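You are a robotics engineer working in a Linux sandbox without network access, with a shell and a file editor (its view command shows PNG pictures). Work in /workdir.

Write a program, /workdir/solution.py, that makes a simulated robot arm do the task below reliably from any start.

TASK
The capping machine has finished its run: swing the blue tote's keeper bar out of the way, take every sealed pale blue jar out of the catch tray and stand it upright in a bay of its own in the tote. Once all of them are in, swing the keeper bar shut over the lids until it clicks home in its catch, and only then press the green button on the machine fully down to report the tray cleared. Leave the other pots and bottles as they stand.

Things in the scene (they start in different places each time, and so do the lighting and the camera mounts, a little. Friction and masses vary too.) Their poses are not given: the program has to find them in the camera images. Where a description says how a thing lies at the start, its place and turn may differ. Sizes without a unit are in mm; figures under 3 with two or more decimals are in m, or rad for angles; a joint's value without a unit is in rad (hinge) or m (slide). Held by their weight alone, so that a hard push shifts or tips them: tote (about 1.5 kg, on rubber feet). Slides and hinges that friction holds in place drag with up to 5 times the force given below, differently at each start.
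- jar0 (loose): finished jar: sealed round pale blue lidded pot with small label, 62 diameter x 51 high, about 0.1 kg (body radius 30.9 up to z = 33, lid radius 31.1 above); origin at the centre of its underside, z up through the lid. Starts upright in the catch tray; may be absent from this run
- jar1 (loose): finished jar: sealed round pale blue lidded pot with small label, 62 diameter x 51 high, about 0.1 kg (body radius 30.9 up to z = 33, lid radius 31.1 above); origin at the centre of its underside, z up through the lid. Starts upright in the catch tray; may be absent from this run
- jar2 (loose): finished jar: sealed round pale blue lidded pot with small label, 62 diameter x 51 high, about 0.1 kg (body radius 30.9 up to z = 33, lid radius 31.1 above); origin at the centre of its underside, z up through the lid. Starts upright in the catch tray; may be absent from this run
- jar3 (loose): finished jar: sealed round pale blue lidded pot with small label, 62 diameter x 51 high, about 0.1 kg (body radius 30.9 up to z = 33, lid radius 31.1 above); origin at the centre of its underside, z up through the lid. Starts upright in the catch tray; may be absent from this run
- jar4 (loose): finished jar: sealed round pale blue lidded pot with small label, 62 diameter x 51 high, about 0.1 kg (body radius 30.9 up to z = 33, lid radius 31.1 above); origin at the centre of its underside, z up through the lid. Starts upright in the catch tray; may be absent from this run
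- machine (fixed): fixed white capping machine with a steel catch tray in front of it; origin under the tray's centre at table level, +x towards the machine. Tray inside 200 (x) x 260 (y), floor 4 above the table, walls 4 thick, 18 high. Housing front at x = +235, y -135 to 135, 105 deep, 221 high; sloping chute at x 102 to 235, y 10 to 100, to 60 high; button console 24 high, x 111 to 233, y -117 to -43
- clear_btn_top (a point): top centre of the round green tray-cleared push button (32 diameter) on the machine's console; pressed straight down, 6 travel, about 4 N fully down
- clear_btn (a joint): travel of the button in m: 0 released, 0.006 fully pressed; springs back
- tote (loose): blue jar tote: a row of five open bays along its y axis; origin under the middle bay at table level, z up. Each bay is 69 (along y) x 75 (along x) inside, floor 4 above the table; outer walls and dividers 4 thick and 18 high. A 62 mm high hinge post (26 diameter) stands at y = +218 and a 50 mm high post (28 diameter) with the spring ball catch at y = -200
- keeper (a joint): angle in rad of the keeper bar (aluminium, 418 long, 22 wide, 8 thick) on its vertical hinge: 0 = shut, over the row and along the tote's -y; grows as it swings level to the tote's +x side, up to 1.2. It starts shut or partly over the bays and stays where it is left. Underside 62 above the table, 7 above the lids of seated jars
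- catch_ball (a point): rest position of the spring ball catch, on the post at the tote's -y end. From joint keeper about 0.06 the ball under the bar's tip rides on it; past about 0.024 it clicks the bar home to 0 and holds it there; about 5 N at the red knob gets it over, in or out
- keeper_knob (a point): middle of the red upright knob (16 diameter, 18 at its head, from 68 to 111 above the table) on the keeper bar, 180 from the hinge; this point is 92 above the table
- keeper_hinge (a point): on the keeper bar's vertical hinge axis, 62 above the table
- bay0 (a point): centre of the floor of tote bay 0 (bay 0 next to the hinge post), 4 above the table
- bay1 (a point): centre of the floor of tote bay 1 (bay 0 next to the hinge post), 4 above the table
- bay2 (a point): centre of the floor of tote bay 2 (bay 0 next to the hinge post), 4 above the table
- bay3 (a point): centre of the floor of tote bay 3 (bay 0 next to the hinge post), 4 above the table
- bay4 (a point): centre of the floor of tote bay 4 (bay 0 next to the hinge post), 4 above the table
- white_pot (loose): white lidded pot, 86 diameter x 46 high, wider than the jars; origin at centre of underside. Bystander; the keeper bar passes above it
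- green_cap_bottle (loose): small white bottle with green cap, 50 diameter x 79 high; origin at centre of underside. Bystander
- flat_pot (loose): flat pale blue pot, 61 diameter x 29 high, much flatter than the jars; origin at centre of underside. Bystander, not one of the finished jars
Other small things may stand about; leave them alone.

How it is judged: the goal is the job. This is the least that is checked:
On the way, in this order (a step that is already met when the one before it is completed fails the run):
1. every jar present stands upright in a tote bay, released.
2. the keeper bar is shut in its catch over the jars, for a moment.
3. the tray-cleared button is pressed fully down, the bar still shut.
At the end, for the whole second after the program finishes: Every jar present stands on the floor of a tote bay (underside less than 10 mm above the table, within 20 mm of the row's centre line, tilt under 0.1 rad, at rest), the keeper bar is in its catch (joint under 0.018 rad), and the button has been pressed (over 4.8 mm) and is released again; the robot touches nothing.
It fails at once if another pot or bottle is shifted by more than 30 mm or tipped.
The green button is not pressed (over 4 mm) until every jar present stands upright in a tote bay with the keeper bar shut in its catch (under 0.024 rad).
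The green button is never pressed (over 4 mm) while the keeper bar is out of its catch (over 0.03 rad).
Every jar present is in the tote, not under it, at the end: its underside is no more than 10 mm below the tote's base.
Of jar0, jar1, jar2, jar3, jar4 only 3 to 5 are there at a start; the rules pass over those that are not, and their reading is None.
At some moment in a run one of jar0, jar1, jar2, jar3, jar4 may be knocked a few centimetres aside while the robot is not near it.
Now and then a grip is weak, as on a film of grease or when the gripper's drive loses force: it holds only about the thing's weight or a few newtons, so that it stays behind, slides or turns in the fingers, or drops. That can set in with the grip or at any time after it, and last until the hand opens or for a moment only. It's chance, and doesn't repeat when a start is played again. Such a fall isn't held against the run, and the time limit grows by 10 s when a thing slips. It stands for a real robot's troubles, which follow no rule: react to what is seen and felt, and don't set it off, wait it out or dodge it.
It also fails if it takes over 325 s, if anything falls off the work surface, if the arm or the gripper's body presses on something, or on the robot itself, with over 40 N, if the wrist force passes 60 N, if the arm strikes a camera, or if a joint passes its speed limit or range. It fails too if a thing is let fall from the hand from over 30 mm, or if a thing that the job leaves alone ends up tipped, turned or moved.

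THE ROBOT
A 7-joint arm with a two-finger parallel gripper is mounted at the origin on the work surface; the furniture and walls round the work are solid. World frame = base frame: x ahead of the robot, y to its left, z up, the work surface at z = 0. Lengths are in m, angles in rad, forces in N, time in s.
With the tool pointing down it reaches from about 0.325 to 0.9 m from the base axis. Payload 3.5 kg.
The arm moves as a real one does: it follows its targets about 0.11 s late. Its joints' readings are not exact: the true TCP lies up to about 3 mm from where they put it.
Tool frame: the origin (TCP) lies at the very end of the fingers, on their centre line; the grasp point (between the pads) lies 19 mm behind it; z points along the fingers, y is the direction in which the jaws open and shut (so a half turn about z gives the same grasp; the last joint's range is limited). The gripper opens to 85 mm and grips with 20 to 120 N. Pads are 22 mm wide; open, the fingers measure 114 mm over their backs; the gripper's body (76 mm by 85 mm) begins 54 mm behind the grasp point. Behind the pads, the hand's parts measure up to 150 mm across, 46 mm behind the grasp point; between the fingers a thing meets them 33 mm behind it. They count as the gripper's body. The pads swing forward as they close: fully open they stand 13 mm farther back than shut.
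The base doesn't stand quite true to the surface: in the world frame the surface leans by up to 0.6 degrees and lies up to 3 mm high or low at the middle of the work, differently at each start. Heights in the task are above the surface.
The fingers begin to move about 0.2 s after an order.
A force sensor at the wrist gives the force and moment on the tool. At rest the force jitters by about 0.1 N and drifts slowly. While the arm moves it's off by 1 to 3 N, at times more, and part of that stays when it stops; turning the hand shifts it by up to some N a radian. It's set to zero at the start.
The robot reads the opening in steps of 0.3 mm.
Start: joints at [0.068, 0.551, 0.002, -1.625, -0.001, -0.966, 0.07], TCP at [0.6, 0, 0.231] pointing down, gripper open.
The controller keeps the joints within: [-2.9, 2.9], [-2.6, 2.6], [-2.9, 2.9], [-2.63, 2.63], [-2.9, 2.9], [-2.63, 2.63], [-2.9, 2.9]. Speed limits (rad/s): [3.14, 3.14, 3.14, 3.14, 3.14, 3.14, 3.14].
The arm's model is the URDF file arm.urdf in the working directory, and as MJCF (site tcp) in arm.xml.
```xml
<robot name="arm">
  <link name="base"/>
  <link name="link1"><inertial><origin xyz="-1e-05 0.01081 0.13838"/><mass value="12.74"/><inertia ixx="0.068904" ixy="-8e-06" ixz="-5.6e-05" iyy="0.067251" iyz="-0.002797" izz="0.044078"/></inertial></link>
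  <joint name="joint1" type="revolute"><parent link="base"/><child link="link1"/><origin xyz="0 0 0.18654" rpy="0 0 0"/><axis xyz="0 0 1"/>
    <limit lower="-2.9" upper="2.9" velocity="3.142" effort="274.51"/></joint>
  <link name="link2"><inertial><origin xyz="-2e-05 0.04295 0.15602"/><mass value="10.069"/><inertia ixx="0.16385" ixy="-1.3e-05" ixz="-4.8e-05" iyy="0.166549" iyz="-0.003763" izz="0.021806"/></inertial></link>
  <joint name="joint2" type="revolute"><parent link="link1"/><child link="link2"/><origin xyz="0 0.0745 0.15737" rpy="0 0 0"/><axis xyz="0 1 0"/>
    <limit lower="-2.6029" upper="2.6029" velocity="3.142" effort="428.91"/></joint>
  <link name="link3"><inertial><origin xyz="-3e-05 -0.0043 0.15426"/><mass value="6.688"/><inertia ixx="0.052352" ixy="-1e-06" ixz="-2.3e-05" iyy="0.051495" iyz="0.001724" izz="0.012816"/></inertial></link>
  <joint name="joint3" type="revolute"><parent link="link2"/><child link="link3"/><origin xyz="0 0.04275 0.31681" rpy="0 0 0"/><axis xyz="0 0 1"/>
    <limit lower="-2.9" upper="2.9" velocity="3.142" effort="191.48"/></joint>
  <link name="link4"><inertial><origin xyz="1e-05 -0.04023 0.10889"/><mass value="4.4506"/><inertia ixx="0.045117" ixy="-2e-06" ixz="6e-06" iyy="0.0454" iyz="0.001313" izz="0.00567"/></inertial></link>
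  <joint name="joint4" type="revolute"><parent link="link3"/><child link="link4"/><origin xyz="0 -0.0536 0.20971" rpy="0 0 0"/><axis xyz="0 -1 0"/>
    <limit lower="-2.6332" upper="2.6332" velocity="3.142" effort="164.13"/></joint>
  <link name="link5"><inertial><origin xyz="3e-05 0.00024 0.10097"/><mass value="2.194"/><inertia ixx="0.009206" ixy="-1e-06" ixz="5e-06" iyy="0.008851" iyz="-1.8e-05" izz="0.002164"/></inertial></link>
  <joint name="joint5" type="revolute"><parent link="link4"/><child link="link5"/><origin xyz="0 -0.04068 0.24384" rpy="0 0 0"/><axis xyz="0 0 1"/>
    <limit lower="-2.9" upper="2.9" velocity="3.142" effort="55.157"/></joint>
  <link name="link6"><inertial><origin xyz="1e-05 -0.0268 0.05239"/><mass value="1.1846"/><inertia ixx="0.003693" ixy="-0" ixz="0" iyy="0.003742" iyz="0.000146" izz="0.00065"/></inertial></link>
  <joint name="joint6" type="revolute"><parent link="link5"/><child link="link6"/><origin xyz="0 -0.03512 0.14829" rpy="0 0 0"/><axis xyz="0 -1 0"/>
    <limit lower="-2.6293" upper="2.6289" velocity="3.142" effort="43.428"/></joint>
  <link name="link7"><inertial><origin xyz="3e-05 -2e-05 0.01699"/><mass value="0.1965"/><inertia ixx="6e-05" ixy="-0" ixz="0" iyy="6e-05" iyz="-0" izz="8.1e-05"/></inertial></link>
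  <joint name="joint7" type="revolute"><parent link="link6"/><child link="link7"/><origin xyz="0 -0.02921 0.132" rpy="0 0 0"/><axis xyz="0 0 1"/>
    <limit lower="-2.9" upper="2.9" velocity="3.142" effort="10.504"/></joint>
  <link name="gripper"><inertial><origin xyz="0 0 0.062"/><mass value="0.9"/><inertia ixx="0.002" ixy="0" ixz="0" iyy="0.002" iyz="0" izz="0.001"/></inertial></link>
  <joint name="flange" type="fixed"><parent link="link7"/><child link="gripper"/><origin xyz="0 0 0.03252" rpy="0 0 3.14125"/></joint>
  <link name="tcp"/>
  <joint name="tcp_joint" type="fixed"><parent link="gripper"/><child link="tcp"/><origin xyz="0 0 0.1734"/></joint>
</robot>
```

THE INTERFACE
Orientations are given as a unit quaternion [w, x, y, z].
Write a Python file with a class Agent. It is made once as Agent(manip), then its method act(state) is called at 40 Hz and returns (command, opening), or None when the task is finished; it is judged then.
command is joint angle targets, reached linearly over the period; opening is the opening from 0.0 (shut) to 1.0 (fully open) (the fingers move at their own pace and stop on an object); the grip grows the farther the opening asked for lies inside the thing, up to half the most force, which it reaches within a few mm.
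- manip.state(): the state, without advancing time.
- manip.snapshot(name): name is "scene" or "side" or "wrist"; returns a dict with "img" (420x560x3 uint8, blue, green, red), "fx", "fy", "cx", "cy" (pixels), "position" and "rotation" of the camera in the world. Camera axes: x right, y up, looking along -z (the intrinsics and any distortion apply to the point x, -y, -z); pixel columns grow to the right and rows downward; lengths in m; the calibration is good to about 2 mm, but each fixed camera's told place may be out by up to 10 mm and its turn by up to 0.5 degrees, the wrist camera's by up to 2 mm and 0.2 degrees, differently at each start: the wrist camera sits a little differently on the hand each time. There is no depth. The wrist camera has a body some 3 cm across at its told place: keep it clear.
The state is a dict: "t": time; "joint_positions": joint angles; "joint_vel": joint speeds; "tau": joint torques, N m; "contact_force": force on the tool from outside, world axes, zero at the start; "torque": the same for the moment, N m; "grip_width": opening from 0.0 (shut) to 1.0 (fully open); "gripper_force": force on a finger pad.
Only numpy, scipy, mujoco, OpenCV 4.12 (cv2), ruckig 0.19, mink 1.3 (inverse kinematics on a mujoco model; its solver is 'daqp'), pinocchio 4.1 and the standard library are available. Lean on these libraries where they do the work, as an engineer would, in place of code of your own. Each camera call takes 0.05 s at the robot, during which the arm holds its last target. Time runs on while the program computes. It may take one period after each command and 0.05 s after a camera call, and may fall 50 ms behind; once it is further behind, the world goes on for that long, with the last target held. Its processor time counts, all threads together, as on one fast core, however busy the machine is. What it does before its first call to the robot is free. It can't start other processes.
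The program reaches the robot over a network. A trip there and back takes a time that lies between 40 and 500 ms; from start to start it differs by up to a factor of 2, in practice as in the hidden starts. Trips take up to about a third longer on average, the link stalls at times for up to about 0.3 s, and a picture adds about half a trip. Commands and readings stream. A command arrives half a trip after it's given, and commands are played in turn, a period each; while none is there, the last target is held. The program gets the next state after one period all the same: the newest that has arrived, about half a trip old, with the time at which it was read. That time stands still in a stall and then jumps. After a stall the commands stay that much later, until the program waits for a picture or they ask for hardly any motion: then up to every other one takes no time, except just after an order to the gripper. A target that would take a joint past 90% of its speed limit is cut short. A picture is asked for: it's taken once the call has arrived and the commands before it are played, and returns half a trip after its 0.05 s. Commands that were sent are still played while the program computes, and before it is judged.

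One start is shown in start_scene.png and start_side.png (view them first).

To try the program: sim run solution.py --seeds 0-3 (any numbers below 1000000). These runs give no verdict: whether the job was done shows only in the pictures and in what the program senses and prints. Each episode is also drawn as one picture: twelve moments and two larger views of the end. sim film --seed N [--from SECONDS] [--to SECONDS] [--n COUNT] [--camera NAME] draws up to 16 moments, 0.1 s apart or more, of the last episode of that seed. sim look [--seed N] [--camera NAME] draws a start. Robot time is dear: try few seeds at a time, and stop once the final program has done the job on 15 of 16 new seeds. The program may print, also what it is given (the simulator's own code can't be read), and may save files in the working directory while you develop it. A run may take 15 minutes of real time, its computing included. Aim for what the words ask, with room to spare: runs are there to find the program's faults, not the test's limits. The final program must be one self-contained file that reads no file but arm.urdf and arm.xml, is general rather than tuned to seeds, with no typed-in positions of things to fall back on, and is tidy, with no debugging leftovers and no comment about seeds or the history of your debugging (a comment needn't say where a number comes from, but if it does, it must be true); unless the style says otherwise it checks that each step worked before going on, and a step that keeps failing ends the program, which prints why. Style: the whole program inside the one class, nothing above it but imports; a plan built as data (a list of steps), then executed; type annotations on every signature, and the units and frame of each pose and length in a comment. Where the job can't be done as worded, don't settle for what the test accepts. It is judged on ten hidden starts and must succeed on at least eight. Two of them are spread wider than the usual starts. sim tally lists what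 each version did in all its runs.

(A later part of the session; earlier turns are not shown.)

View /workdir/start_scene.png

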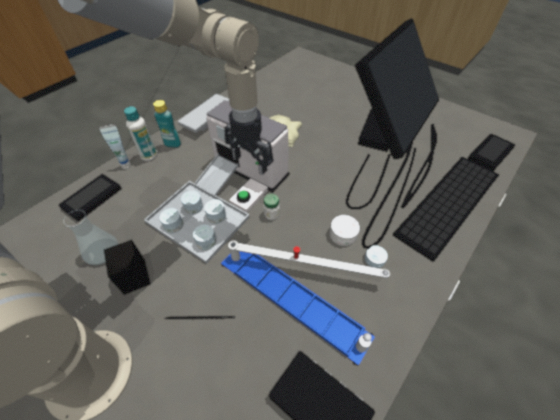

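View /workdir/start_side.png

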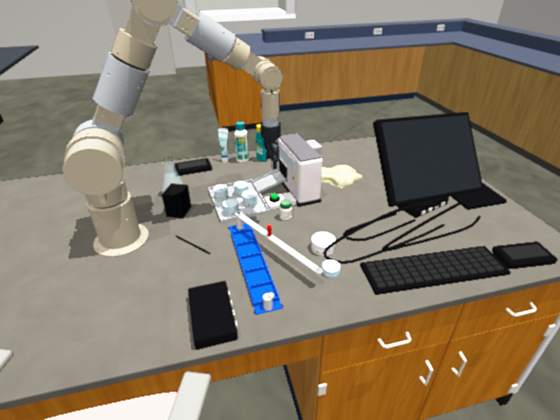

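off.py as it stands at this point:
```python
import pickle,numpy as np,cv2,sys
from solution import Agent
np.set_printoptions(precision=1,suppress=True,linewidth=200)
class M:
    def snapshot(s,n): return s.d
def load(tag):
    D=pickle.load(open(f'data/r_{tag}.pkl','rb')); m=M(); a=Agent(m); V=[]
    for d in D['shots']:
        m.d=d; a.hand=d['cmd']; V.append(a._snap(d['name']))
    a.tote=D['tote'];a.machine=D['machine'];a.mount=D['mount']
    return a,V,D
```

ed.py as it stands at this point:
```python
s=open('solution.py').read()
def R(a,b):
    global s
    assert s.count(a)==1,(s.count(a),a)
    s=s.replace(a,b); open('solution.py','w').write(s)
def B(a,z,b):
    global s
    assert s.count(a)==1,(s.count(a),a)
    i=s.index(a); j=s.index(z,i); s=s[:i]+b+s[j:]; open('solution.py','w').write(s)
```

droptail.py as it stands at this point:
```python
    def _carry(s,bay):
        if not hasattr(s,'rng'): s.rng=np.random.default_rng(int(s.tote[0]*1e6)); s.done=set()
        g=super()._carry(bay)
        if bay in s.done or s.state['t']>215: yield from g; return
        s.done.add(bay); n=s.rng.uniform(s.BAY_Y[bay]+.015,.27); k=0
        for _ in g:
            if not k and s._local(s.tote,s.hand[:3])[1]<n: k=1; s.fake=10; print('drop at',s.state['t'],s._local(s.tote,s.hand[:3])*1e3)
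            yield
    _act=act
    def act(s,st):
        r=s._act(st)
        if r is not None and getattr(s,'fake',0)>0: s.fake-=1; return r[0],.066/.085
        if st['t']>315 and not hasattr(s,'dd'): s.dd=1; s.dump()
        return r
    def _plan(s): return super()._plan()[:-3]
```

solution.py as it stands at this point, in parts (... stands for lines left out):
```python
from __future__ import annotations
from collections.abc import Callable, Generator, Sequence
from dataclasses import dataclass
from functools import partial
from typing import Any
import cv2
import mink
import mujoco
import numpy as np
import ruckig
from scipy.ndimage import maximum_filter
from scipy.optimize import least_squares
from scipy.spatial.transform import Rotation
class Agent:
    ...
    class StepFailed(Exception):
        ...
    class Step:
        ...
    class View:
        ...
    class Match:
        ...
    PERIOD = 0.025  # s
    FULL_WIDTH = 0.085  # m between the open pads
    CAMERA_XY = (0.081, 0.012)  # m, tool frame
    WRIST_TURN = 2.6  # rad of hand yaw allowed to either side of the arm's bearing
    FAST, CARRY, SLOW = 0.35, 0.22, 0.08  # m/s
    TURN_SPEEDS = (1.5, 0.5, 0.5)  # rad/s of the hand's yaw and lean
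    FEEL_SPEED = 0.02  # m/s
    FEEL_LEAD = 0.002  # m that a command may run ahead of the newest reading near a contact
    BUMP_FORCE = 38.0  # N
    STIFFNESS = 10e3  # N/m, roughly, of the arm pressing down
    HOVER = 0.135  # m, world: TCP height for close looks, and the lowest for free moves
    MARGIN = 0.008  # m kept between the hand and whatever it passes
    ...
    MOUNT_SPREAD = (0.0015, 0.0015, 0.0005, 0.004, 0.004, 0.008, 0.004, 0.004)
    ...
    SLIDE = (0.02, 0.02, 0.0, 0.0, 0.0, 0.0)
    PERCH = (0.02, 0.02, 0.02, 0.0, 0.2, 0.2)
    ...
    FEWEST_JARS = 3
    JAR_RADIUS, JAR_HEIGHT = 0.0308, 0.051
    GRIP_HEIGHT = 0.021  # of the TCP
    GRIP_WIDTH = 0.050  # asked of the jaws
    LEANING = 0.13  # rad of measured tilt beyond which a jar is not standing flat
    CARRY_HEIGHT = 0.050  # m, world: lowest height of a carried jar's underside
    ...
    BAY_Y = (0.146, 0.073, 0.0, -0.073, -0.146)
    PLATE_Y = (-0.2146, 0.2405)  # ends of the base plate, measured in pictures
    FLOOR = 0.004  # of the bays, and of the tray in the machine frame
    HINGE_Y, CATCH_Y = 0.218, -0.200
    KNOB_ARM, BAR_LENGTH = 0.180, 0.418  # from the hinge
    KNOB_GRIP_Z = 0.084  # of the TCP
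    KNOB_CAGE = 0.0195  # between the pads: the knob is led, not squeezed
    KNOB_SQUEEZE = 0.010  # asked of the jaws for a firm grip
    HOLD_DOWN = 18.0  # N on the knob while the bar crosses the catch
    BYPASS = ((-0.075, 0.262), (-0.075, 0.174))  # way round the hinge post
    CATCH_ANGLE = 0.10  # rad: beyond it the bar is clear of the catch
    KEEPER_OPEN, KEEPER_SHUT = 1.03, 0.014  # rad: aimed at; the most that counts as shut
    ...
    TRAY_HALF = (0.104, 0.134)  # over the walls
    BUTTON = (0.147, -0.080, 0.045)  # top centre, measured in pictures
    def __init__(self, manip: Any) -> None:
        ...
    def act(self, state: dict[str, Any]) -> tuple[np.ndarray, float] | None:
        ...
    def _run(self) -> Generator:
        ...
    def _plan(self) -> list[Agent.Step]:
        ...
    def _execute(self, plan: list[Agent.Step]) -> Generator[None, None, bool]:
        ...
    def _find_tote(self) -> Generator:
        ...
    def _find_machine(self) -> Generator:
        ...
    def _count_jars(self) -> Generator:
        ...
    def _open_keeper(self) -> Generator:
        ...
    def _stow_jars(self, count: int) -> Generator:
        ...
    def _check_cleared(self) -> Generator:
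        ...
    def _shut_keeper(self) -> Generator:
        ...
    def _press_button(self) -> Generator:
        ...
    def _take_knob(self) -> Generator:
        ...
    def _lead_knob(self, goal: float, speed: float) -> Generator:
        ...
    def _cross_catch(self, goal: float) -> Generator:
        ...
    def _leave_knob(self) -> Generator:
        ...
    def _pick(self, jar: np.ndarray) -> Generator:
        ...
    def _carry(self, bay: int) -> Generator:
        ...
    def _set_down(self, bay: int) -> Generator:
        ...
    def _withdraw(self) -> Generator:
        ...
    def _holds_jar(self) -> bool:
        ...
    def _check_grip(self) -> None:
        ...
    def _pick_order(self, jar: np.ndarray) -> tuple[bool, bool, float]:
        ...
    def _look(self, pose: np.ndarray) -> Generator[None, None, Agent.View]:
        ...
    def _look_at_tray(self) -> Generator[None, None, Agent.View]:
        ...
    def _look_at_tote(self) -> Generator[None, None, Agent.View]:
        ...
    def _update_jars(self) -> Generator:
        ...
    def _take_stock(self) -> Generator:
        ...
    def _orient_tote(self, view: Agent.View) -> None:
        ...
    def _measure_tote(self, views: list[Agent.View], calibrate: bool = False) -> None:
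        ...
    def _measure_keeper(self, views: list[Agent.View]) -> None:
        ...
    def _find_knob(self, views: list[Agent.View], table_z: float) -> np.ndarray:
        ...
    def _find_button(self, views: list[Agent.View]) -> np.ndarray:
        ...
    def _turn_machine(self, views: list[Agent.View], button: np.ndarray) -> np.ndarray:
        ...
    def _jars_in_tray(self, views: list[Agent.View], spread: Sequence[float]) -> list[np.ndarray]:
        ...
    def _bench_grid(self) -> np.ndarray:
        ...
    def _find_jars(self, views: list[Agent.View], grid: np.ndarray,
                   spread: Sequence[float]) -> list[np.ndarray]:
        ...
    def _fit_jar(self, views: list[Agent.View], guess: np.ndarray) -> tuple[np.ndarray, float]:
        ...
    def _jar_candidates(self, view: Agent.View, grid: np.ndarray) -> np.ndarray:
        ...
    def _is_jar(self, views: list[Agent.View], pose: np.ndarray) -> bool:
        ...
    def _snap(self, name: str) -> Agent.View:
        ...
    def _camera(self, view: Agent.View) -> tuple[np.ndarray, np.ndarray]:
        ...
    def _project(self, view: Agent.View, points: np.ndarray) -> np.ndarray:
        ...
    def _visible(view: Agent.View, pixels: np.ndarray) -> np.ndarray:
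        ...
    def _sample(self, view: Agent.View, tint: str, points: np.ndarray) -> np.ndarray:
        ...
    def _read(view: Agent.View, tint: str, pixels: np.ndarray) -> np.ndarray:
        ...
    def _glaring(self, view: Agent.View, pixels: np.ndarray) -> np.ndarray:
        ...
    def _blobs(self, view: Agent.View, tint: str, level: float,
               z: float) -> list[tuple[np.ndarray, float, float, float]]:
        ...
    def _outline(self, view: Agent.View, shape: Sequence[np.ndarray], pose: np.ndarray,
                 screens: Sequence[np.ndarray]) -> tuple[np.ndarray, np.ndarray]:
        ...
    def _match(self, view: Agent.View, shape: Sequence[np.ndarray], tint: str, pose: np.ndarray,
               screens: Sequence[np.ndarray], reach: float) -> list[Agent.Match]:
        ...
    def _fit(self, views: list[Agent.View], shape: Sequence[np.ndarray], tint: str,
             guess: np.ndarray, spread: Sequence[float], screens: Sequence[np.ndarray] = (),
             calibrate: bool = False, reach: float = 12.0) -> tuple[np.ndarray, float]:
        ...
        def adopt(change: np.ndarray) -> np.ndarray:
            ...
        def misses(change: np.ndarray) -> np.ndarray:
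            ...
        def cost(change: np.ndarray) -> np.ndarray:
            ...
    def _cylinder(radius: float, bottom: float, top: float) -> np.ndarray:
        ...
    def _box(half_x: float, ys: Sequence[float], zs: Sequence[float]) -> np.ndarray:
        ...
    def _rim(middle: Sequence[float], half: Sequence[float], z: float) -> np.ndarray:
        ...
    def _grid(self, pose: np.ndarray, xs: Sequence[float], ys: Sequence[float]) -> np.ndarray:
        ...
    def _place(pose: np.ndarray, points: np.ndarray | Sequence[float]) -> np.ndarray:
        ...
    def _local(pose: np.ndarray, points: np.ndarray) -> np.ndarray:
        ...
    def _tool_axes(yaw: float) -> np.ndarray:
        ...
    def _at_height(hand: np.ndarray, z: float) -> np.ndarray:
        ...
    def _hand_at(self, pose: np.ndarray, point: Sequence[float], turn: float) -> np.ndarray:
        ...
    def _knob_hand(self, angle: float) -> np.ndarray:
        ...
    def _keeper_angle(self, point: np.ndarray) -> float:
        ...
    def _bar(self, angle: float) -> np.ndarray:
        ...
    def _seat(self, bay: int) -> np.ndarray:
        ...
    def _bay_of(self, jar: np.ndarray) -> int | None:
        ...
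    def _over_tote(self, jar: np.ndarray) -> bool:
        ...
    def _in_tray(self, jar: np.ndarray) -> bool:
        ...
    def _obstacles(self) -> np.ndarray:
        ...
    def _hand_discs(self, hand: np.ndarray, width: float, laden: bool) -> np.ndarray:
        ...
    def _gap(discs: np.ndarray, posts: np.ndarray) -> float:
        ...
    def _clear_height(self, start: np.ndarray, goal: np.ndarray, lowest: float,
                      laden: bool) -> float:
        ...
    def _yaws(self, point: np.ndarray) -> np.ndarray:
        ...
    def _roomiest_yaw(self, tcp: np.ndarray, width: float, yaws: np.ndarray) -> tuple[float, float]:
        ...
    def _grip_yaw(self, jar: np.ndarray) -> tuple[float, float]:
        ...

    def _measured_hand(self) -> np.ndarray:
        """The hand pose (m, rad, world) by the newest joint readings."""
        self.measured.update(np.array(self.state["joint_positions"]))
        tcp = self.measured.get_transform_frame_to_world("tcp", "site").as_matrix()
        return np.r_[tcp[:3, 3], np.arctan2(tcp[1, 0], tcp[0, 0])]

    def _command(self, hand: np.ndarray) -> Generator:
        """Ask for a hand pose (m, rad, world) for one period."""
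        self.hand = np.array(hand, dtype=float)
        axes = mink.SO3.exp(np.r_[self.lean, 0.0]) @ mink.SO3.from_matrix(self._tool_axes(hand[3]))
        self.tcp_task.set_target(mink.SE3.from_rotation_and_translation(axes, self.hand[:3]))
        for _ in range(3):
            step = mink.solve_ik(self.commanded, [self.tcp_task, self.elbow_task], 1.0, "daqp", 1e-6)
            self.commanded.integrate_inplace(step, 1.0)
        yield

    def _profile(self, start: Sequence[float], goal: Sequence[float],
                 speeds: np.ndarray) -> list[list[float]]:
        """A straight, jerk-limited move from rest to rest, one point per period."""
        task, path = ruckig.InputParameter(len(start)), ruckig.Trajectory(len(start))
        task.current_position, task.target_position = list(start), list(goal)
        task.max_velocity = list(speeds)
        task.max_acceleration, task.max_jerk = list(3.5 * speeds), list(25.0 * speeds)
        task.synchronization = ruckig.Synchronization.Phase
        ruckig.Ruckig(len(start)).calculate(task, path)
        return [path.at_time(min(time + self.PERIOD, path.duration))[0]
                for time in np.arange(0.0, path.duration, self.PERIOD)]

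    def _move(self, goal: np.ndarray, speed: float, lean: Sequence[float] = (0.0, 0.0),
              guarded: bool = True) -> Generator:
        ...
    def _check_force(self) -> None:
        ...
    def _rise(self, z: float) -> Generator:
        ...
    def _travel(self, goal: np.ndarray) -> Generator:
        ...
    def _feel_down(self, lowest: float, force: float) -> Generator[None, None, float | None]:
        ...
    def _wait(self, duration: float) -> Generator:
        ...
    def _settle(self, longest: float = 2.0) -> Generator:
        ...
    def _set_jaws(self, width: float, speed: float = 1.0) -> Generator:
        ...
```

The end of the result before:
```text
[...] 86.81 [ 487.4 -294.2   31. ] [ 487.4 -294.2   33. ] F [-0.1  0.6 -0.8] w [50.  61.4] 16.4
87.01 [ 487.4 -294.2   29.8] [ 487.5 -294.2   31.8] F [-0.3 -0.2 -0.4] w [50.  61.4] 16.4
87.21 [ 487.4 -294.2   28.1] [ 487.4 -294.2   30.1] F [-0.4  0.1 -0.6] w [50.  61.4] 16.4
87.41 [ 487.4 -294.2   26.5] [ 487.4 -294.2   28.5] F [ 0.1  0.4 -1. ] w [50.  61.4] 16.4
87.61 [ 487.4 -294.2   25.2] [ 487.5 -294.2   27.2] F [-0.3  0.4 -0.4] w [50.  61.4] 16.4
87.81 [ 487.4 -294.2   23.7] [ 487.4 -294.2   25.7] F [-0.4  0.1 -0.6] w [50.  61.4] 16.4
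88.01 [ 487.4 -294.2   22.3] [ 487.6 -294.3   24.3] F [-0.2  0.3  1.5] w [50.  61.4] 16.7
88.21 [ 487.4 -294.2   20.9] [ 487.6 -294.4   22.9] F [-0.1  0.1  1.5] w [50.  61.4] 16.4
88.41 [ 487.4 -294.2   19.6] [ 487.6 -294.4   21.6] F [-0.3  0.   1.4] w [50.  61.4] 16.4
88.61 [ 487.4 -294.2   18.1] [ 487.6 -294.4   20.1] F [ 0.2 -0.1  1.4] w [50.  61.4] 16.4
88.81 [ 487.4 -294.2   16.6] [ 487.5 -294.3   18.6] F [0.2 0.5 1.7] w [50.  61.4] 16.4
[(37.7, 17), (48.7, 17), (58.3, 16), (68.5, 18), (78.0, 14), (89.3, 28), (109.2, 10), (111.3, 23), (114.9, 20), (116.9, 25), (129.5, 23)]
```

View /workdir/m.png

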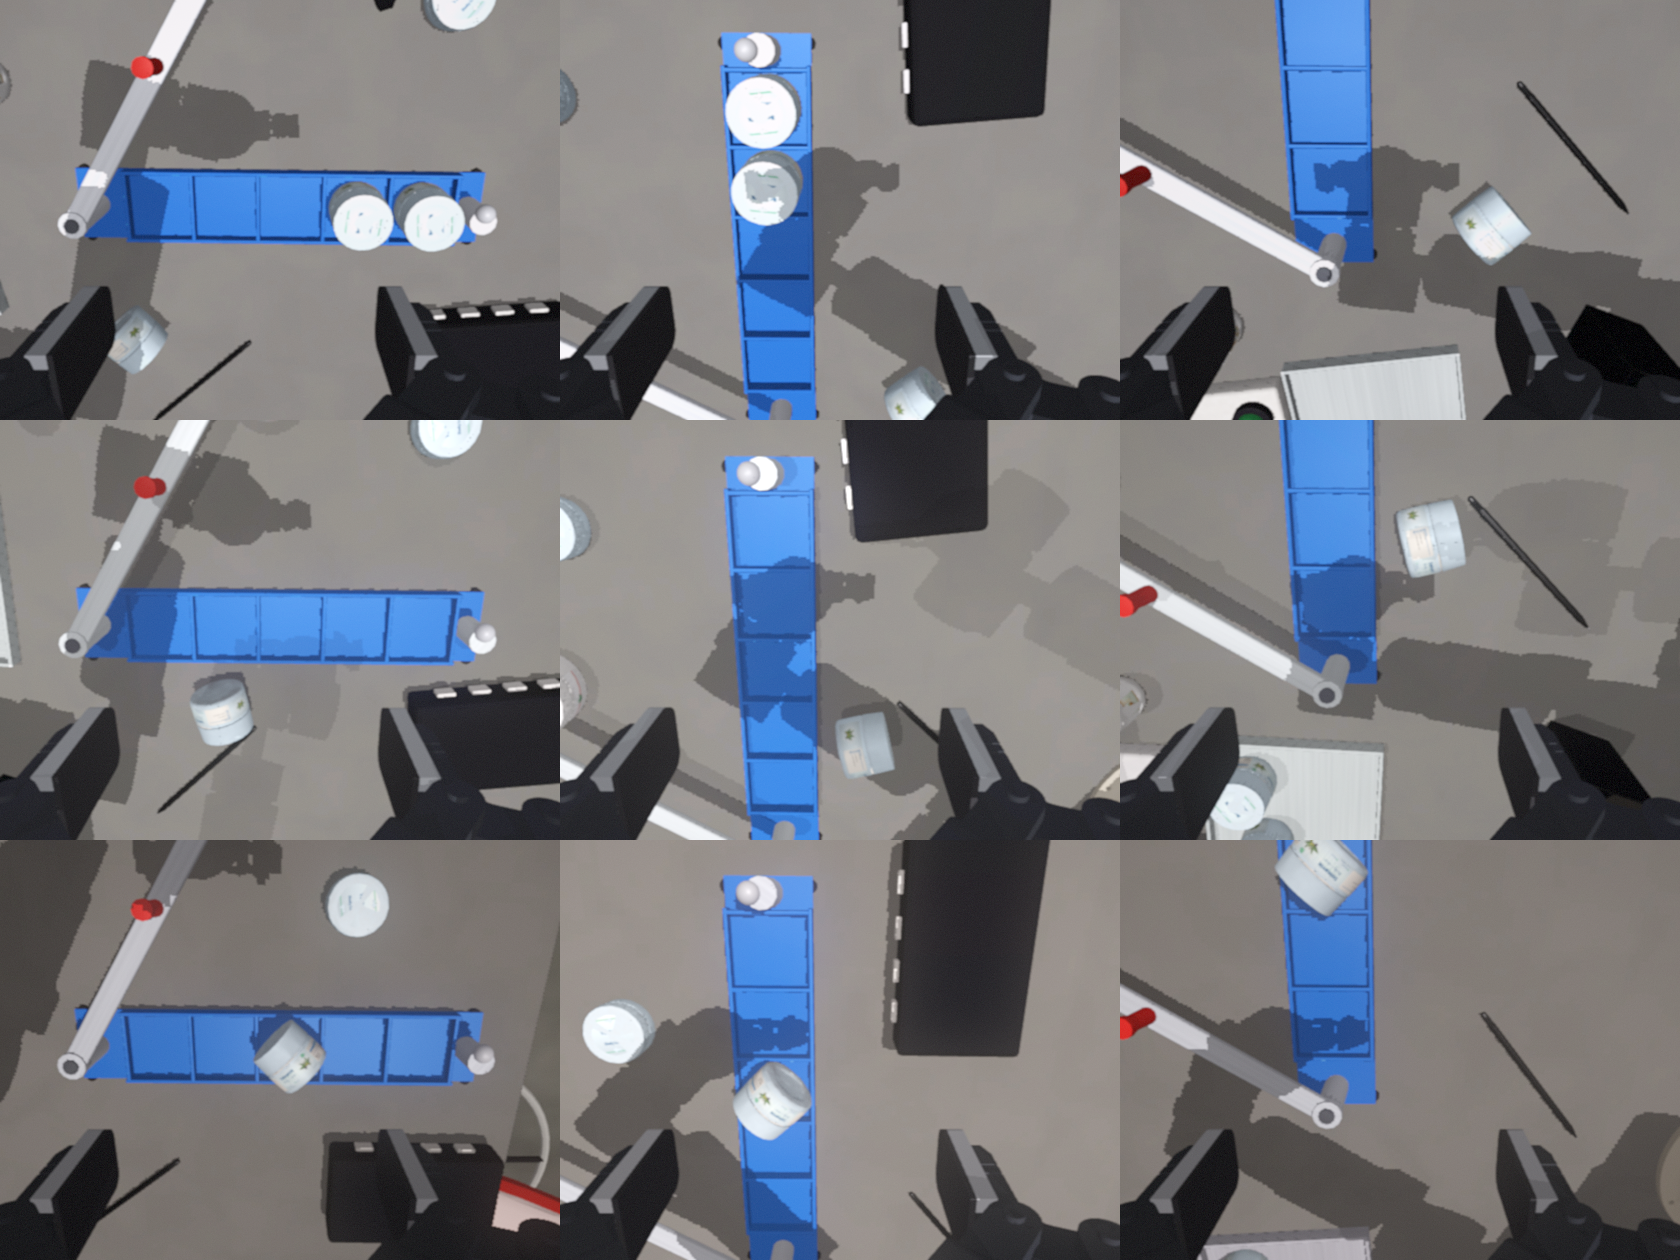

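```bash
cd /workdir; cat > t5.py <<'E'
from off import *
ims=[]
for tag,c in (('514215',(.353,-.039)),('488153',None),('420457',(.477,-.303))):
    a,V,D=load(tag); W=V[-5:]
    C=np.vstack([a._jar_candidates(v,a._bench_grid()) for v in W]); print(tag,[(round(q[0],2),round(q[1],2),round(q[3],2)) for q in C.tolist() if q[1]<.05])
    if c is None: c=[q for q in C if q[1]<.05 and q[0]<.55 and q[1]>-.3][0][:2]
    for rb,hb in ((.0298,.002),(.028,.004),(.027,.005),(.0255,.005)):
        sh=[np.vstack([a._cylinder(rb,0,.02),a._cylinder(.0298,.02,.051),a._cylinder(.0308,hb,.049)])]
        out=[]
        for h in np.arange(12)*np.pi/6:
            g=np.r_[c[0]-.0255*np.cos(h),c[1]-.0255*np.sin(h),.034,h,np.pi/2,0]
            out.append(a._fit(W,sh,'pale',g,(.02,.02,.02,.5,.3,0)))
        out.sort(key=lambda o:-o[1]); print(rb,[(round(o[0][3]%6.283,2).item(),round(o[1],2)) for o in out[:6]],out[0][0]*1e3)
    p=out[0][0]
    for v,d in zip(W[:3],D['shots'][-5:]):
        u=a._project(v,a._place(p,(0,0,.025))); im=cv2.resize(cv2.getRectSubPix(d['img'],(120,120),tuple(u.tolist())),None,fx=3,fy=3,interpolation=cv2.INTER_CUBIC)
        q=(a._project(v,a._place(p,(0,0,.06)))-u)*3+180; cv2.circle(im,tuple(q.astype(int).tolist()),5,(0,0,255),-1); ims.append(im)
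cv2.imwrite('m.png',np.vstack([np.hstack(ims[i:i+3]) for i in (0,3,6)]))
E
python3 t5.py
```

View /workdir/m.png

```text
514215 [(0.49, -0.38, 1.0), (0.49, -0.31, 1.0), (0.49, -0.38, 1.0), (0.49, -0.31, 0.98), (0.35, -0.04, 0.85), (0.35, -0.04, 0.7)]
0.0298 [(3.82, 0.96), (0.68, 0.95), (0.68, 0.95), (3.81, 0.92), (0.59, 0.68), (3.73, 0.65)] [ 370.5  -23.8   32.2 3820.5 1563.7    0. ]
0.028 [(0.68, 0.94), (3.82, 0.93), (0.67, 0.92), (3.81, 0.88), (3.73, 0.69), (0.58, 0.63)] [ 330.6  -56.2   32.7  677.4 1560.1    0. ]
0.027 [(0.68, 0.92), (0.67, 0.91), (3.82, 0.91), (3.81, 0.84), (3.73, 0.7), (0.56, 0.62)] [ 330.5  -56.3   32.5  675.6 1555.1    0. ]
0.0255 [(0.67, 0.9), (0.68, 0.9), (3.83, 0.89), (3.8, 0.83), (3.73, 0.7), (0.54, 0.61)] [ 330.5  -56.5   32.8  674.7 1546.9    0. ]
488153 [(0.36, -0.14, 0.88), (0.36, -0.14, 0.66), (0.36, -0.14, 0.84)]
0.0298 [(3.31, 0.9), (0.16, 0.89), (0.17, 0.89), (3.3, 0.88), (3.26, 0.81), (0.11, 0.81)] [ 385.5 -137.6   35.2 3311.3 1546.6    0. ]
0.028 [(0.16, 0.84), (0.17, 0.84), (3.28, 0.83), (3.27, 0.83), (0.13, 0.8), (3.26, 0.79)] [ 334.9 -146.4   37.4  161.6 1593.3    0. ]
0.027 [(3.27, 0.8), (3.27, 0.79), (0.17, 0.78), (3.26, 0.78), (0.16, 0.77), (0.11, 0.74)] [ 387.2 -138.8   39.3 3271.2 1656.4    0. ]
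0.0255 [(3.27, 0.78), (3.27, 0.77), (0.16, 0.75), (0.11, 0.72), (0.16, 0.71), (3.22, 0.7)] [ 387.3 -138.7   39.3 3271.5 1658.8    0. ]
420457 [(0.63, -0.36, 0.99), (0.47, -0.31, 0.85), (0.62, -0.38, 0.59), (0.48, -0.3, 0.94), (0.48, -0.3, 0.6)]
0.0298 [(3.98, 0.83), (0.85, 0.82), (0.82, 0.82), (3.96, 0.8), (5.54, 0.56), (2.4, 0.55)] [ 493.1 -286.9   37.5 3981.1 1507.8    0. ]
0.028 [(3.96, 0.77), (0.79, 0.77), (3.98, 0.76), (0.83, 0.72), (0.97, 0.57), (2.42, 0.55)] [ 493.4 -287.    38.  3960.4 1490.3    0. ]
0.027 [(0.79, 0.74), (4.0, 0.73), (0.83, 0.69), (3.96, 0.69), (4.14, 0.56), (2.42, 0.55)] [ 456.8 -324.1   40.5  788.3 1626.6    0. ]
0.0255 [(3.95, 0.7), (0.78, 0.7), (3.99, 0.66), (0.82, 0.64), (0.98, 0.59), (2.42, 0.55)] [ 493.6 -286.8   37.7 3947.4 1476.2    0. ]
```

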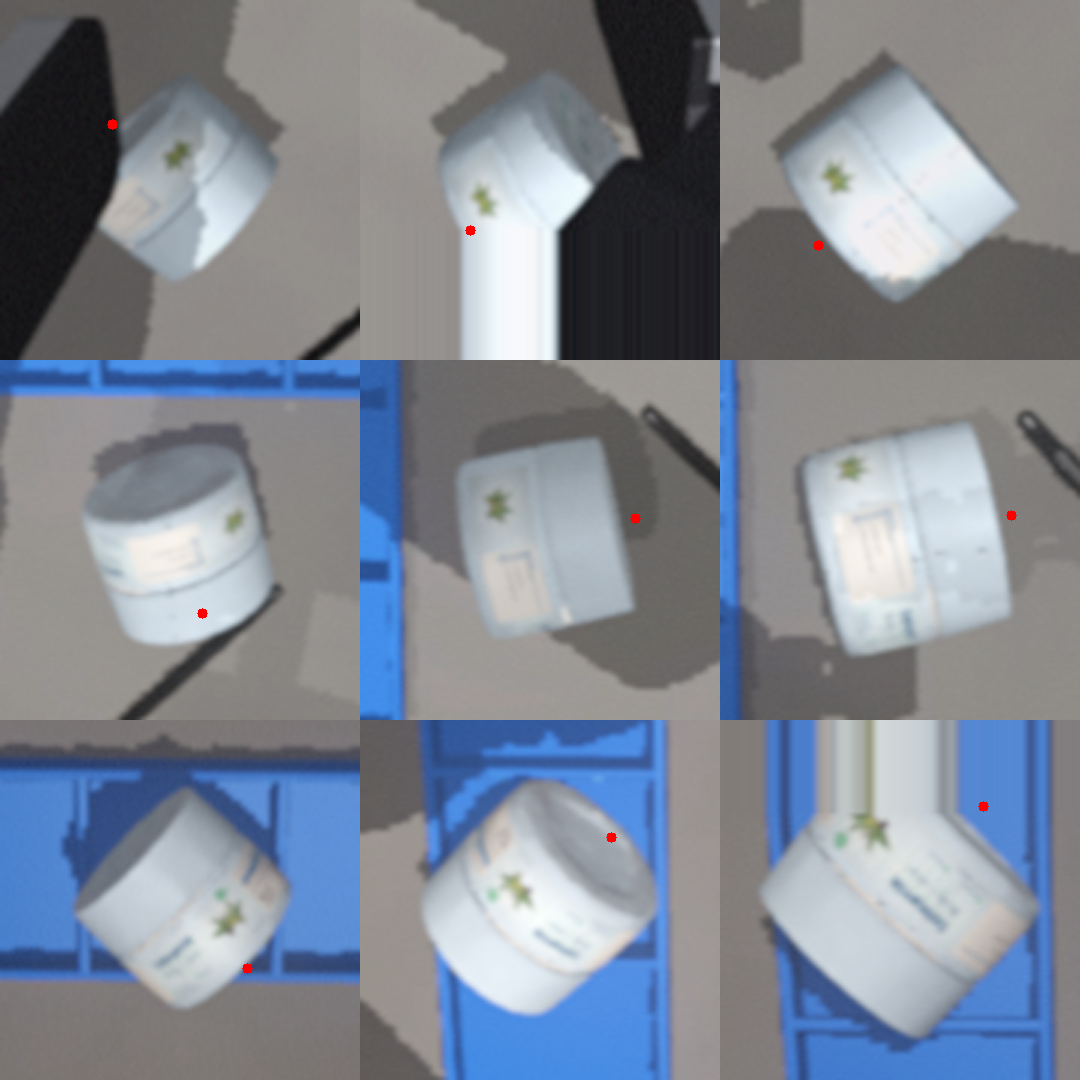

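```bash
cd /workdir; python3 - <<'E'
from ed import *
R("""                raise self.StepFailed("a jar is out of sight, or is not standing")
""","""                yield from self._stand_up(self._find_fallen())
                raise self.StepFailed("a jar lay on its side and was put back in the tray")
""")
R("partial(self._stow_jars, n), tries=4","partial(self._stow_jars, n), tries=5")
B("        grip = jar[:3] + self.GRIP_HEIGHT * axis","    def _carry(",'''        yield from self._grasp(np.r_[jar[:3] + self.GRIP_HEIGHT * axis, yaw], lean)

    def _grasp(self, grip: np.ndarray, lean: Sequence[float]) -> Generator:
        """Grip a jar at a hand pose (m, rad, world) and lean (rad, world), and lift it clear."""
        ready = grip + np.r_[self._tool_axes(grip[3], lean) @ (0.0, 0.0, -0.05), 0.0]
        yield from self._move(self._at_height(ready, self.hand[2]), self.CARRY, lean)
        yield from self._move(ready, self.CARRY, lean)
        yield from self._move(grip, self.SLOW, lean)
        yield from self._set_jaws(self.GRIP_WIDTH, 0.028)
        self._check_grip()
        if np.hypot(*lean) > self.LEANING:
            yield from self._move(self._at_height(grip, grip[2] + 0.025), self.SLOW, lean)

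    def _stand_up(self, jar: np.ndarray) -> Generator:
        """Stand a lying jar (pose, world) in the tray: grip it leaning one way, leave it the other."""
        self.loose.append(np.r_[self._place(jar, (0.0, 0.0, 0.025)) - (0, 0, 0.02), 0, 0, 0])
        middle = self._place(jar, (0.0, 0.0, self.JAR_HEIGHT / 2))  # m, world
        bearing = np.arctan2(middle[1], middle[0])
        yaw = bearing + (jar[3] - bearing + np.pi / 2) % np.pi - np.pi / 2  # jaws across the jar
        view = yield from self._look(np.r_[middle[:2], self.HOVER + 0.02, yaw])
        jar, support = self._fit([view, *self.sightings], self.jar_shape, "pale", jar, self.LIE)
        if support < 0.6:
            raise self.StepFailed("the lying jar is no longer where it was seen")
        jar = self._lid_end_first([view, *self.sightings], jar)
        lean = self.SCOOP_LEAN * np.array([-np.sin(jar[3]), np.cos(jar[3])])  # over the lid
        tcp = self._place(jar, (0.0, 0.0, 0.033)) + self._tool_axes(yaw, lean) @ (0.0, 0.0, 0.012)
        posts = self._obstacles()
        if self._gap(self._hand_discs(np.r_[tcp, yaw], self.FULL_WIDTH, False, lean), posts) < 0:
            raise self.StepFailed("there is no room for the hand round the lying jar")
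        # In the tray the hand leans towards the machine's -y, away from the chute.
        turn = np.pi / 2 * np.sign(np.cos(yaw - jar[3]))  # rad, machine frame
        far_lean = self.STAND_LEAN * np.array([np.cos(self.machine[3]), np.sin(self.machine[3])])
        spots = [self._hand_at(self.machine, (x, y, 0.030), turn)
                 for x in np.linspace(-0.055, 0.055, 5) for y in np.linspace(-0.085, 0.085, 7)]
        gaps = [self._gap(self._hand_discs(spot, self.FULL_WIDTH, True, far_lean), posts)
                for spot in spots]
        if max(gaps) < 0:
            raise self.StepFailed("there is no room in the tray to stand the jar up")
        spot = spots[int(np.argmax(gaps))]
        yield from self._grasp(np.r_[tcp, yaw], lean)
        yield from self._move(self._at_height(self.hand, 0.16), self.CARRY, lean)
        yield from self._move(self._at_height(spot, 0.16), self.CARRY)
        yield from self._move(self.hand, self.CARRY, far_lean)
        self._check_grip()
        yield from self._move(self._at_height(spot, spot[2] + 0.02), self.SLOW, far_lean)
        yield from self._feel_down(spot[2] - 0.008, 4.0)
        yield from self._set_jaws(self.FULL_WIDTH, 0.028)
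        yield from self._move(self._at_height(spot, self.HOVER), self.CARRY, far_lean)

''')
R("""        self.loose.append(np.r_[self._place(jar, (0.0, 0.0, 0.025)) - (0, 0, 0.02), 0, 0, 0])
""","")
R("    def _jar_candidates(",'''    def _find_fallen(self) -> np.ndarray:
        """The pose (world) of a jar lying on its side in the latest sightings, either end first."""
        grid = self._bench_grid()
        candidates = np.vstack([self._jar_candidates(view, grid) for view in self.sightings])
        known = [*self.loose, *self.lookalikes, *self.bottles, *map(self._seat, self.filled)]
        for candidate in candidates[np.argsort(-candidates[:, 3])]:
            if any(np.linalg.norm(candidate[:2] - other[:2]) < 0.03 for other in known):
                continue
            known.append(candidate)
            fits = []
            for heading in np.arange(0.0, np.pi, np.pi / 6):
                guess = np.r_[candidate[:3] + (0.0, 0.0, self.JAR_RADIUS), heading, np.pi / 2, 0.0]
                guess[:3] = self._place(guess, (0.0, 0.0, -self.JAR_HEIGHT / 2))
                fits.append(self._fit(self.sightings, self.jar_shape, "pale", guess, self.LIE))
            pose, support = max(fits, key=itemgetter(1))
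            if support > 0.65:
                return pose
        raise self.StepFailed("a jar is nowhere to be seen")

    def _lid_end_first(self, views: list[Agent.View], jar: np.ndarray) -> np.ndarray:
        """A lying jar's pose (world), turned if need be so that its label is on the body's end."""
        turned = np.r_[self._place(jar, (0.0, 0.0, self.JAR_HEIGHT)),
                       jar[3] + np.pi, np.pi - jar[4], 0.0]
        round_it, along = np.meshgrid(np.linspace(-0.9, 0.9, 50), np.linspace(0.008, 0.019, 10))
        band = np.dstack([-self.JAR_RADIUS * np.cos(round_it),  # m, jar frame: its upper side
                          self.JAR_RADIUS * np.sin(round_it), along])
        mottle = [sum(np.nan_to_num(self._sample(view, "blue", self._place(pose, band)).std())
                      for view in views) for pose in (jar, turned)]
        return jar if mottle[0] > mottle[1] else turned

    def _jar_candidates(''')
R("from typing import Any","from operator import itemgetter\nfrom typing import Any")
R("fits[int(np.argmax([support for _, support in fits]))][0][:3]","max(fits, key=itemgetter(1))[0][:3]")
R("perched[1] > flat[1] + 0.08","perched[1] > max(flat[1] + 0.08, 0.6)")
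R("""    # Spread of a pose (m, rad) about its guess: for a thing that stands flat, and one that may not.
""","""    # Spread of a pose (m, rad) about its guess: standing flat, perhaps perched, on its side.
""")
R("""0.0, 0.2, 0.2)
""","""0.0, 0.2, 0.2)
    LIE = (0.02, 0.02, 0.02, 0.5, 0.3, 0.0)
""")
R("""    CARRY_HEIGHT = 0.050  # m, world: lowest height of a carried jar's underside
""","""    SCOOP_LEAN, STAND_LEAN = 0.5, 0.85  # rad: the hand's, taking a lying jar and standing it up
    CARRY_HEIGHT = 0.036  # least height of a carried jar's underside above the table
""")
R("0.35, 0.22, 0.08","0.35, 0.22, 0.06")
B("    def _tool_axes(","    @staticmethod",'''    def _tool_axes(yaw: float, lean: Sequence[float] = (0.0, 0.0)) -> np.ndarray:
        """The tool's axes in the world: pointing down, x at `yaw`, then leaned (rad, world)."""
        cos, sin = np.cos(yaw), np.sin(yaw)
        down = np.array([[cos, sin, 0.0], [sin, -cos, 0.0], [0.0, 0.0, -1.0]])
        return cv2.Rodrigues(np.append(lean, 0.0))[0] @ down

''')
R("axes = mink.SO3.exp(np.r_[self.lean, 0.0]) @ mink.SO3.from_matrix(self._tool_axes(hand[3]))","axes = mink.SO3.from_matrix(self._tool_axes(hand[3], self.lean))")
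R("    def _hand_discs(self, hand: np.ndarray, width: float, laden: bool) -> np.ndarray:","    def _hand_discs(self, hand: np.ndarray, width: float, laden: bool,\n                    lean: Sequence[float] = (0.0, 0.0)) -> np.ndarray:")
R("(0.0, 0.0, -0.070, 0.050), (*self.CAMERA_XY, -0.115, 0.028),","(0.0, 0.0, -0.070, 0.050), (0.0, 0.0, -0.130, 0.050),\n                          (*self.CAMERA_XY, -0.115, 0.028),")
R("""self._tool_axes(hand[3]).T + hand[:3]
""","""self._tool_axes(hand[3], lean).T + hand[:3]
        discs[:, 2] -= 0.8 * discs[:, 3] * np.sin(np.hypot(*lean))  # a leaning disc's low edge
""")
R("(0.0, self.CATCH_Y, 0.066)), 0.016)","(0.0, self.CATCH_Y, 0.066)), 0.014)")
R("""((-0.075, 0.262), (-0.075, 0.174))  # way round the hinge post""","""((-0.075, 0.262), (-0.075, 0.165), (0.0, 0.100))  # round the hinge, onto the row""")
R("for x, y in self.BYPASS if y < start_y]","for x, y in self.BYPASS if self.BAY_Y[bay] + 0.01 < y < start_y]")
R("lowest = self.CARRY_HEIGHT + self.GRIP_HEIGHT","lowest = max(self.tote[2], self.machine[2]) + self.CARRY_HEIGHT + self.GRIP_HEIGHT")
R("(0.0, 0.100))","(0.0, 0.080))")
R("seated_z - 0.008, 4.0","seated_z - 0.005, 4.0")
E
cat > t6.py <<'E'
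from off import *
for tag in ('514215','488153','420457'):
    a,V,D=load(tag); a.sightings=W=V[-5:]; a.keeper=1.02
    J=[j for j in a._find_jars(W,a._bench_grid(),a.PERCH)]; a.loose=J
    p=a._find_fallen(); print(tag,len(J),[round(a._lid_end_first(w,p)[3]%6.283,2).item() for w in (W,W[:1],W[1:2],W[2:3])])
# kinematic dry run of the leaning moves
import itertools
worst=np.zeros(7);rng=np.zeros(7);err=0
for (x,y),h,(sx,sy,my) in itertools.product(((.35,-.05),(.48,-.35),(.55,.15)),np.arange(8)*.785,((.4,.12,.4),(.6,.35,-.5))):
    a.commanded.update(np.array([0.068, 0.551, 0.002, -1.625, -0.001, -0.966, 0.07])); a.state=dict(joint_positions=a.commanded.q,contact_force=np.zeros(3)); a.hand=a._measured_hand(); a.lean=np.zeros(2)
    b=np.arctan2(y,x); yaw=b+(h-b+np.pi/2)%np.pi-np.pi/2; l=.5*np.array([-np.sin(h),np.cos(h)]); fl=.85*np.array([np.cos(my),np.sin(my)]); sw=my+np.pi/2*np.sign(np.cos(yaw-h)); Q=[]
    for g,L in (([x,y,.15,yaw],(0,0)),([x,y,.15,yaw],l),([x,y,.02,yaw],l),([x,y,.16,yaw],l),([sx,sy,.16,sw],(0,0)),([sx,sy,.16,sw],fl),([sx,sy,.03,sw],fl),([sx,sy,.135,sw],fl),([.6,-.2,.35,0],(0,0))):
        for _ in a._move(np.array(g),.3,L): Q.append(a.commanded.q)
        a.state['joint_positions']=Q[-1]; err=max(err,np.linalg.norm(a._measured_hand()[:3]-g[:3]))
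    worst=np.maximum(worst,abs(np.diff(Q,axis=0)).max(0)*40); rng=np.maximum(rng,np.abs(Q).max(0))
np.set_printoptions(precision=2);print('speed',worst,'range',rng,err)
E
python3 t6.py
```

```text
514215 4 [3.82, 3.82, 3.82, 3.82]
488153 3 [3.31, 3.31, 3.31, 3.31]
420457 5 [0.85, 0.85, 0.85, 3.99]
speed [ 28.67   5.6   16.08   8.5  152.4   13.43 169.36] range [1.21 1.17 1.42 2.63 2.9  1.53 2.9 ] 0.07412848175912315
```

```bash
cd /workdir; python3 - <<'E'
from ed import *
B("        mottle = [sum(","    def _jar_candidates(",'''        mottle = np.array([[self._sample(view, "blue", self._place(pose, band)).std()
                            for view in views] for pose in (jar, turned)])
        return jar if np.nansum(mottle[0] - mottle[1]) > 0 else turned

''')
B("    def _command(","    def _profile(",'''    def _solve(self, arm: mink.Configuration, hand: np.ndarray, lean: Sequence[float]) -> None:
        """Bring a model of the arm to a nearby hand pose (m, rad, world) and lean (rad, world)."""
        axes = mink.SO3.from_matrix(self._tool_axes(hand[3], lean))
        self.tcp_task.set_target(mink.SE3.from_rotation_and_translation(axes, hand[:3]))
        for _ in range(3):
            step = mink.solve_ik(arm, [self.tcp_task, self.elbow_task], 1.0, "daqp", 1e-6)
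            arm.integrate_inplace(step, 1.0)

    def _can_lean(self, hand: np.ndarray, lean: np.ndarray) -> bool:
        """Whether the hand can lean (rad, world) at and above a pose (m, rad, world).

        The joints must stay off their limits and the wrist bent, since a straight one is singular.
        """
        arm = mink.Configuration(self.commanded.model, self.commanded.q)
        high = self._at_height(hand, self.LEAN_HOVER)
        poses = [np.r_[self.hand, self.lean], np.r_[high, 0, 0], np.r_[high, lean], np.r_[hand, lean]]
        for start, goal in zip(poses, poses[1:]):
            for pose in np.linspace(start, goal, 8):
                self._solve(arm, pose[:4], pose[4:])
                if arm.q[5] > -0.35 or np.any(np.abs(arm.q) > arm.model.jnt_range[:, 1] - 0.03):
                    return False
        return True

    def _command(self, hand: np.ndarray) -> Generator:
        """Ask for a hand pose (m, rad, world) for one period."""
        self.hand = np.array(hand, dtype=float)
        self._solve(self.commanded, self.hand, self.lean)
        yield

''')
B("    def _stand_up(","    def _carry(",'''    def _stand_up(self, jar: np.ndarray) -> Generator:
        """Stand a lying jar (pose, world) in the tray: take it leaning one way, leave it the other."""
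        middle = self._place(jar, (0.0, 0.0, self.JAR_HEIGHT / 2))  # m, world
        bearing = np.arctan2(middle[1], middle[0])
        yaw = bearing + (jar[3] - bearing + np.pi / 2) % np.pi - np.pi / 2  # jaws across the jar
        views = [(yield from self._look(np.r_[middle[:2], self.LEAN_HOVER, yaw])), *self.sightings]
        jar, support = self._fit(views[:1], self.jar_shape, "pale", jar, self.SLIDE)
        if support < 0.45:
            raise self.StepFailed("the lying jar is no longer where it was seen")
        jar = self._lid_end_first(views, jar)
        grip, lean = self._scoop(jar, yaw)
        spot, far_lean = self._standing_spot(np.cos(yaw - jar[3]) > 0, np.hypot(*lean))
        yield from self._grasp(grip, lean)
        yield from self._move(self._at_height(grip, self.LEAN_HOVER), self.CARRY, lean)
        yield from self._move(self.hand, self.CARRY)
        yield from self._move(self._at_height(spot, self.LEAN_HOVER), self.CARRY)
        yield from self._move(self.hand, self.CARRY, far_lean)
        self._check_grip()
        yield from self._move(self._at_height(spot, spot[2] + 0.025), self.CARRY / 2, far_lean)
        yield from self._feel_down(spot[2] - 0.008, 4.0)
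        yield from self._set_jaws(self.FULL_WIDTH, 0.028)
        yield from self._move(self._at_height(spot, self.LEAN_HOVER), self.CARRY, far_lean)
        yield from self._move(self.hand, self.CARRY)

    def _scoop(self, jar: np.ndarray, yaw: float) -> tuple[np.ndarray, np.ndarray]:
        """A hand pose and a lean over the lid (m, rad, world) for a lying jar (pose, world)."""
        for angle in np.linspace(self.SCOOP_LEAN, 0.0, 6):
            lean = angle * np.array([-np.sin(jar[3]), np.cos(jar[3])])
            fingers = self._tool_axes(yaw, lean)[:, 2]
            grip = np.r_[self._place(jar, (0.0, 0.0, 0.033)) + 0.012 * fingers, yaw]
            gap = self._gap(self._hand_discs(grip, self.FULL_WIDTH, False, lean), self._obstacles())
            if gap > 0 and self._can_lean(grip, lean):
                return grip, lean
        raise self.StepFailed("the lying jar is out of the hand's reach")

    def _standing_spot(self, lid_ahead: bool, scooped: float) -> tuple[np.ndarray, np.ndarray]:
        """A hand pose and lean (m, rad, world) that leave a scooped jar on its base in the tray.

        `lid_ahead`: the lid is on the tool's +x side. `scooped`: the lean (rad) it was taken with.
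        """
        angle = min(np.pi / 2 - scooped - 0.2, self.STAND_LEAN)  # towards the machine's -y
        lean = angle * np.array([np.cos(self.machine[3]), np.sin(self.machine[3])])
        turn = np.pi / 2 if lid_ahead else -np.pi / 2  # rad, machine frame
        spots = [self._hand_at(self.machine, (x, y, 0.030), turn)
                 for x in np.linspace(-0.055, 0.055, 5) for y in np.linspace(-0.085, 0.075, 7)]
        posts = self._obstacles()
        gaps = [self._gap(self._hand_discs(spot, self.FULL_WIDTH, True, lean), posts)
                for spot in spots]
        for gap, spot in sorted(zip(gaps, spots), key=itemgetter(0), reverse=True):
            if gap > 0 and self._can_lean(spot, lean):
                return spot, lean
        raise self.StepFailed("there is no room in the tray to stand the jar up")

''')
R("0.5, 0.85  # rad: the hand's, taking a lying jar and standing it up","0.5, 0.95  # rad at most, to take a lying jar and to stand it up")
R("""    MARGIN = ""","""    LEAN_HOVER = 0.16  # m, world: TCP height at which the hand leans over with a lying jar
    MARGIN = """)
R("np.cos(jar[3])])\n            fingers","np.cos(jar[3])])\n            fingers")
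t=open('t6.py').read()
t=t.replace("Q=[]\n","""Q=[]
    for _ in a._move(np.array([x,y,.16,yaw]),.3): pass
    k=[k for k in np.linspace(1,0,6) if a._can_lean(np.array([x,y,.02,yaw]),l*k)]; ok=a._can_lean(np.array([sx,sy,.03,sw]),fl)
    print(round(k[0],1) if k else None,int(ok),end=' | ')
    if not k or not ok: continue
    l=l*k[0]
""").replace("([x,y,.16,yaw],l),","([x,y,.16,yaw],l),([x,y,.16,yaw],(0,0)),").replace("([sx,sy,.135,sw],fl),","([sx,sy,.16,sw],fl),([sx,sy,.16,sw],(0,0)),").replace("((.4,.12,.4),(.6,.35,-.5))","((.4,.12,.4),(.5,.2,0),(.5,.25,-.5))")
open('t6.py','w').write(t)
E
python3 t6.py
```

```text
514215 4 [3.82, 3.82, 3.82, 3.82]
488153 3 [3.31, 3.31, 3.31, 3.31]
420457 5 [0.85, 0.85, 0.85, 3.99]
1.0 1 | 1.0 1 | 1.0 0 | 1.0 1 | 1.0 1 | 1.0 0 | None 1 | None 1 | None 1 | None 1 | None 1 | None 1 | None 1 | None 1 | None 1 | None 1 | None 1 | None 1 | 1.0 1 | 1.0 1 | 1.0 0 | 1.0 1 | 1.0 1 | 1.0 0 | 1.0 1 | 1.0 1 | 1.0 0 | 1.0 1 | 1.0 1 | 1.0 0 | 1.0 1 | 1.0 1 | 1.0 1 | 0.2 1 | 0.2 1 | 0.2 1 | 1.0 1 | 1.0 1 | 1.0 1 | 1.0 1 | 1.0 1 | 1.0 1 | 1.0 1 | 1.0 1 | 1.0 0 | 1.0 1 | 1.0 1 | 1.0 0 | 1.0 1 | 1.0 1 | 1.0 0 | 1.0 1 | 1.0 1 | 1.0 0 | 1.0 1 | 1.0 1 | 1.0 0 | 1.0 1 | 1.0 1 | 1.0 1 | 0.0 1 | 0.0 1 | 0.0 1 | 0.2 1 | 0.2 1 | 0.2 1 | 1.0 1 | 1.0 1 | 1.0 1 | 1.0 1 | 1.0 1 | 1.0 0 | speed [0.76 0.8  0.   0.98 1.77 1.04 2.11] range [0.87 1.09 0.   2.34 2.   1.53 2.85] 4.5315716081943157e-07
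```

```bash
cd /workdir; python3 - <<'E'
from ed import *
R("arm.q[5] > -0.35","arm.q[5] > -0.25")
B("        angle = min(np.pi / 2 - scooped",'        raise self.StepFailed("there is no room in the tray','''        angle = min(np.pi / 2 - scooped - 0.2, self.STAND_LEAN)
        turn = np.pi / 2 if lid_ahead else -np.pi / 2  # rad, machine frame
        posts, choices = self._obstacles(), []
        for x, y, swing in product(np.linspace(-0.055, 0.055, 5), np.linspace(-0.085, 0.075, 7),
                                   (0.0, 0.5)):  # m and rad, machine frame; it leans towards -y
            heading = self.machine[3] + swing
            lean = angle * np.array([np.cos(heading), np.sin(heading)])
            spot = self._hand_at(self.machine, (x, y, 0.030), turn + swing)
            gap = self._gap(self._hand_discs(spot, self.FULL_WIDTH, True, lean), posts)
            choices.append((gap, spot, lean))
        for gap, spot, lean in sorted(choices, key=itemgetter(0), reverse=True):
            if gap > 0 and self._can_lean(spot, lean):
                return spot, lean
''')
R("from operator","from itertools import product\nfrom operator")
d=open('droptail.py').read()
d=d.replace("        s.done.add(bay);","""        if not s.done:
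            s.done.add(bay)
            yield from s._move(s._at_height(s.hand,.11),.2)
            yield from s._move(s._hand_at(s.tote,(-.06,.1,.11),-1.57),.2); s.fake=10
            yield from s._wait(1.2); s._check_grip()
        s.done.add(bay);""")
open('droptail.py','w').write(d)
E
python3 t6.py | tail -1 | grep -o "speed.*"; cat solution.py devtail.py droptail.py > dev2.py; sim run dev2.py --seeds 12-14
```

```text
speed [0.76 0.8  0.   0.98 2.13 1.04 2.43] range [0.87 1.09 0.   2.34 2.   1.53 2.85] 4.5315716087877565e-07
seed 12: ran (105.27 s, 17.48 s of it while the program computed)
  peaks (forces smoothed over 0.04 s; joint_speed as a share of its limit): {'wrist_N': 20.84, 'joint_speed': 0.69}
  printed:
    46 s: 'stow jar 1', try 1: the jar is not in the fingers
    61 s: 'stow jar 1', try 2: the lying jar is out of the hand's reach
    74 s: 'stow jar 1', try 3: the lying jar is out of the hand's reach
    89 s: 'stow jar 1', try 4: the lying jar is out of the hand's reach
    103 s: 'stow jar 1', try 5: the lying jar is out of the hand's reach
    Stopped: 'stow jar 1' failed 5 times.
    log 514215
seed 13: ran (100.99 s, 15.89 s of it while the program computed)
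  peaks (forces smoothed over 0.04 s; joint_speed as a share of its limit): {'wrist_N': 13.82, 'joint_speed': 0.67}
  printed:
    41 s: 'stow jar 1', try 1: the jar is not in the fingers
    56 s: 'stow jar 1', try 2: the lying jar is out of the hand's reach
    70 s: 'stow jar 1', try 3: the lying jar is out of the hand's reach
    85 s: 'stow jar 1', try 4: the lying jar is out of the hand's reach
    99 s: 'stow jar 1', try 5: the lying jar is out of the hand's reach
    Stopped: 'stow jar 1' failed 5 times.
    log 488153
seed 14: ran (102.09 s, 14.57 s of it while the program computed)
  peaks (forces smoothed over 0.04 s; joint_speed as a share of its limit): {'wrist_N': 15.9, 'joint_speed': 0.61}
  printed:
    42 s: 'stow jar 1', try 1: the jar is not in the fingers
    57 s: 'stow jar 1', try 2: the lying jar is out of the hand's reach
    71 s: 'stow jar 1', try 3: the lying jar is out of the hand's reach
    86 s: 'stow jar 1', try 4: the lying jar is out of the hand's reach
    100 s: 'stow jar 1', try 5: the lying jar is out of the hand's reach
    Stopped: 'stow jar 1' failed 5 times.
    log 420457
seed 12 drawn, picture: /workdir/pics/film_34_12.png
seed 13 drawn, picture: /workdir/pics/film_34_13.png
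seed 14 drawn, picture: /workdir/pics/film_34_14.png
3 run
```

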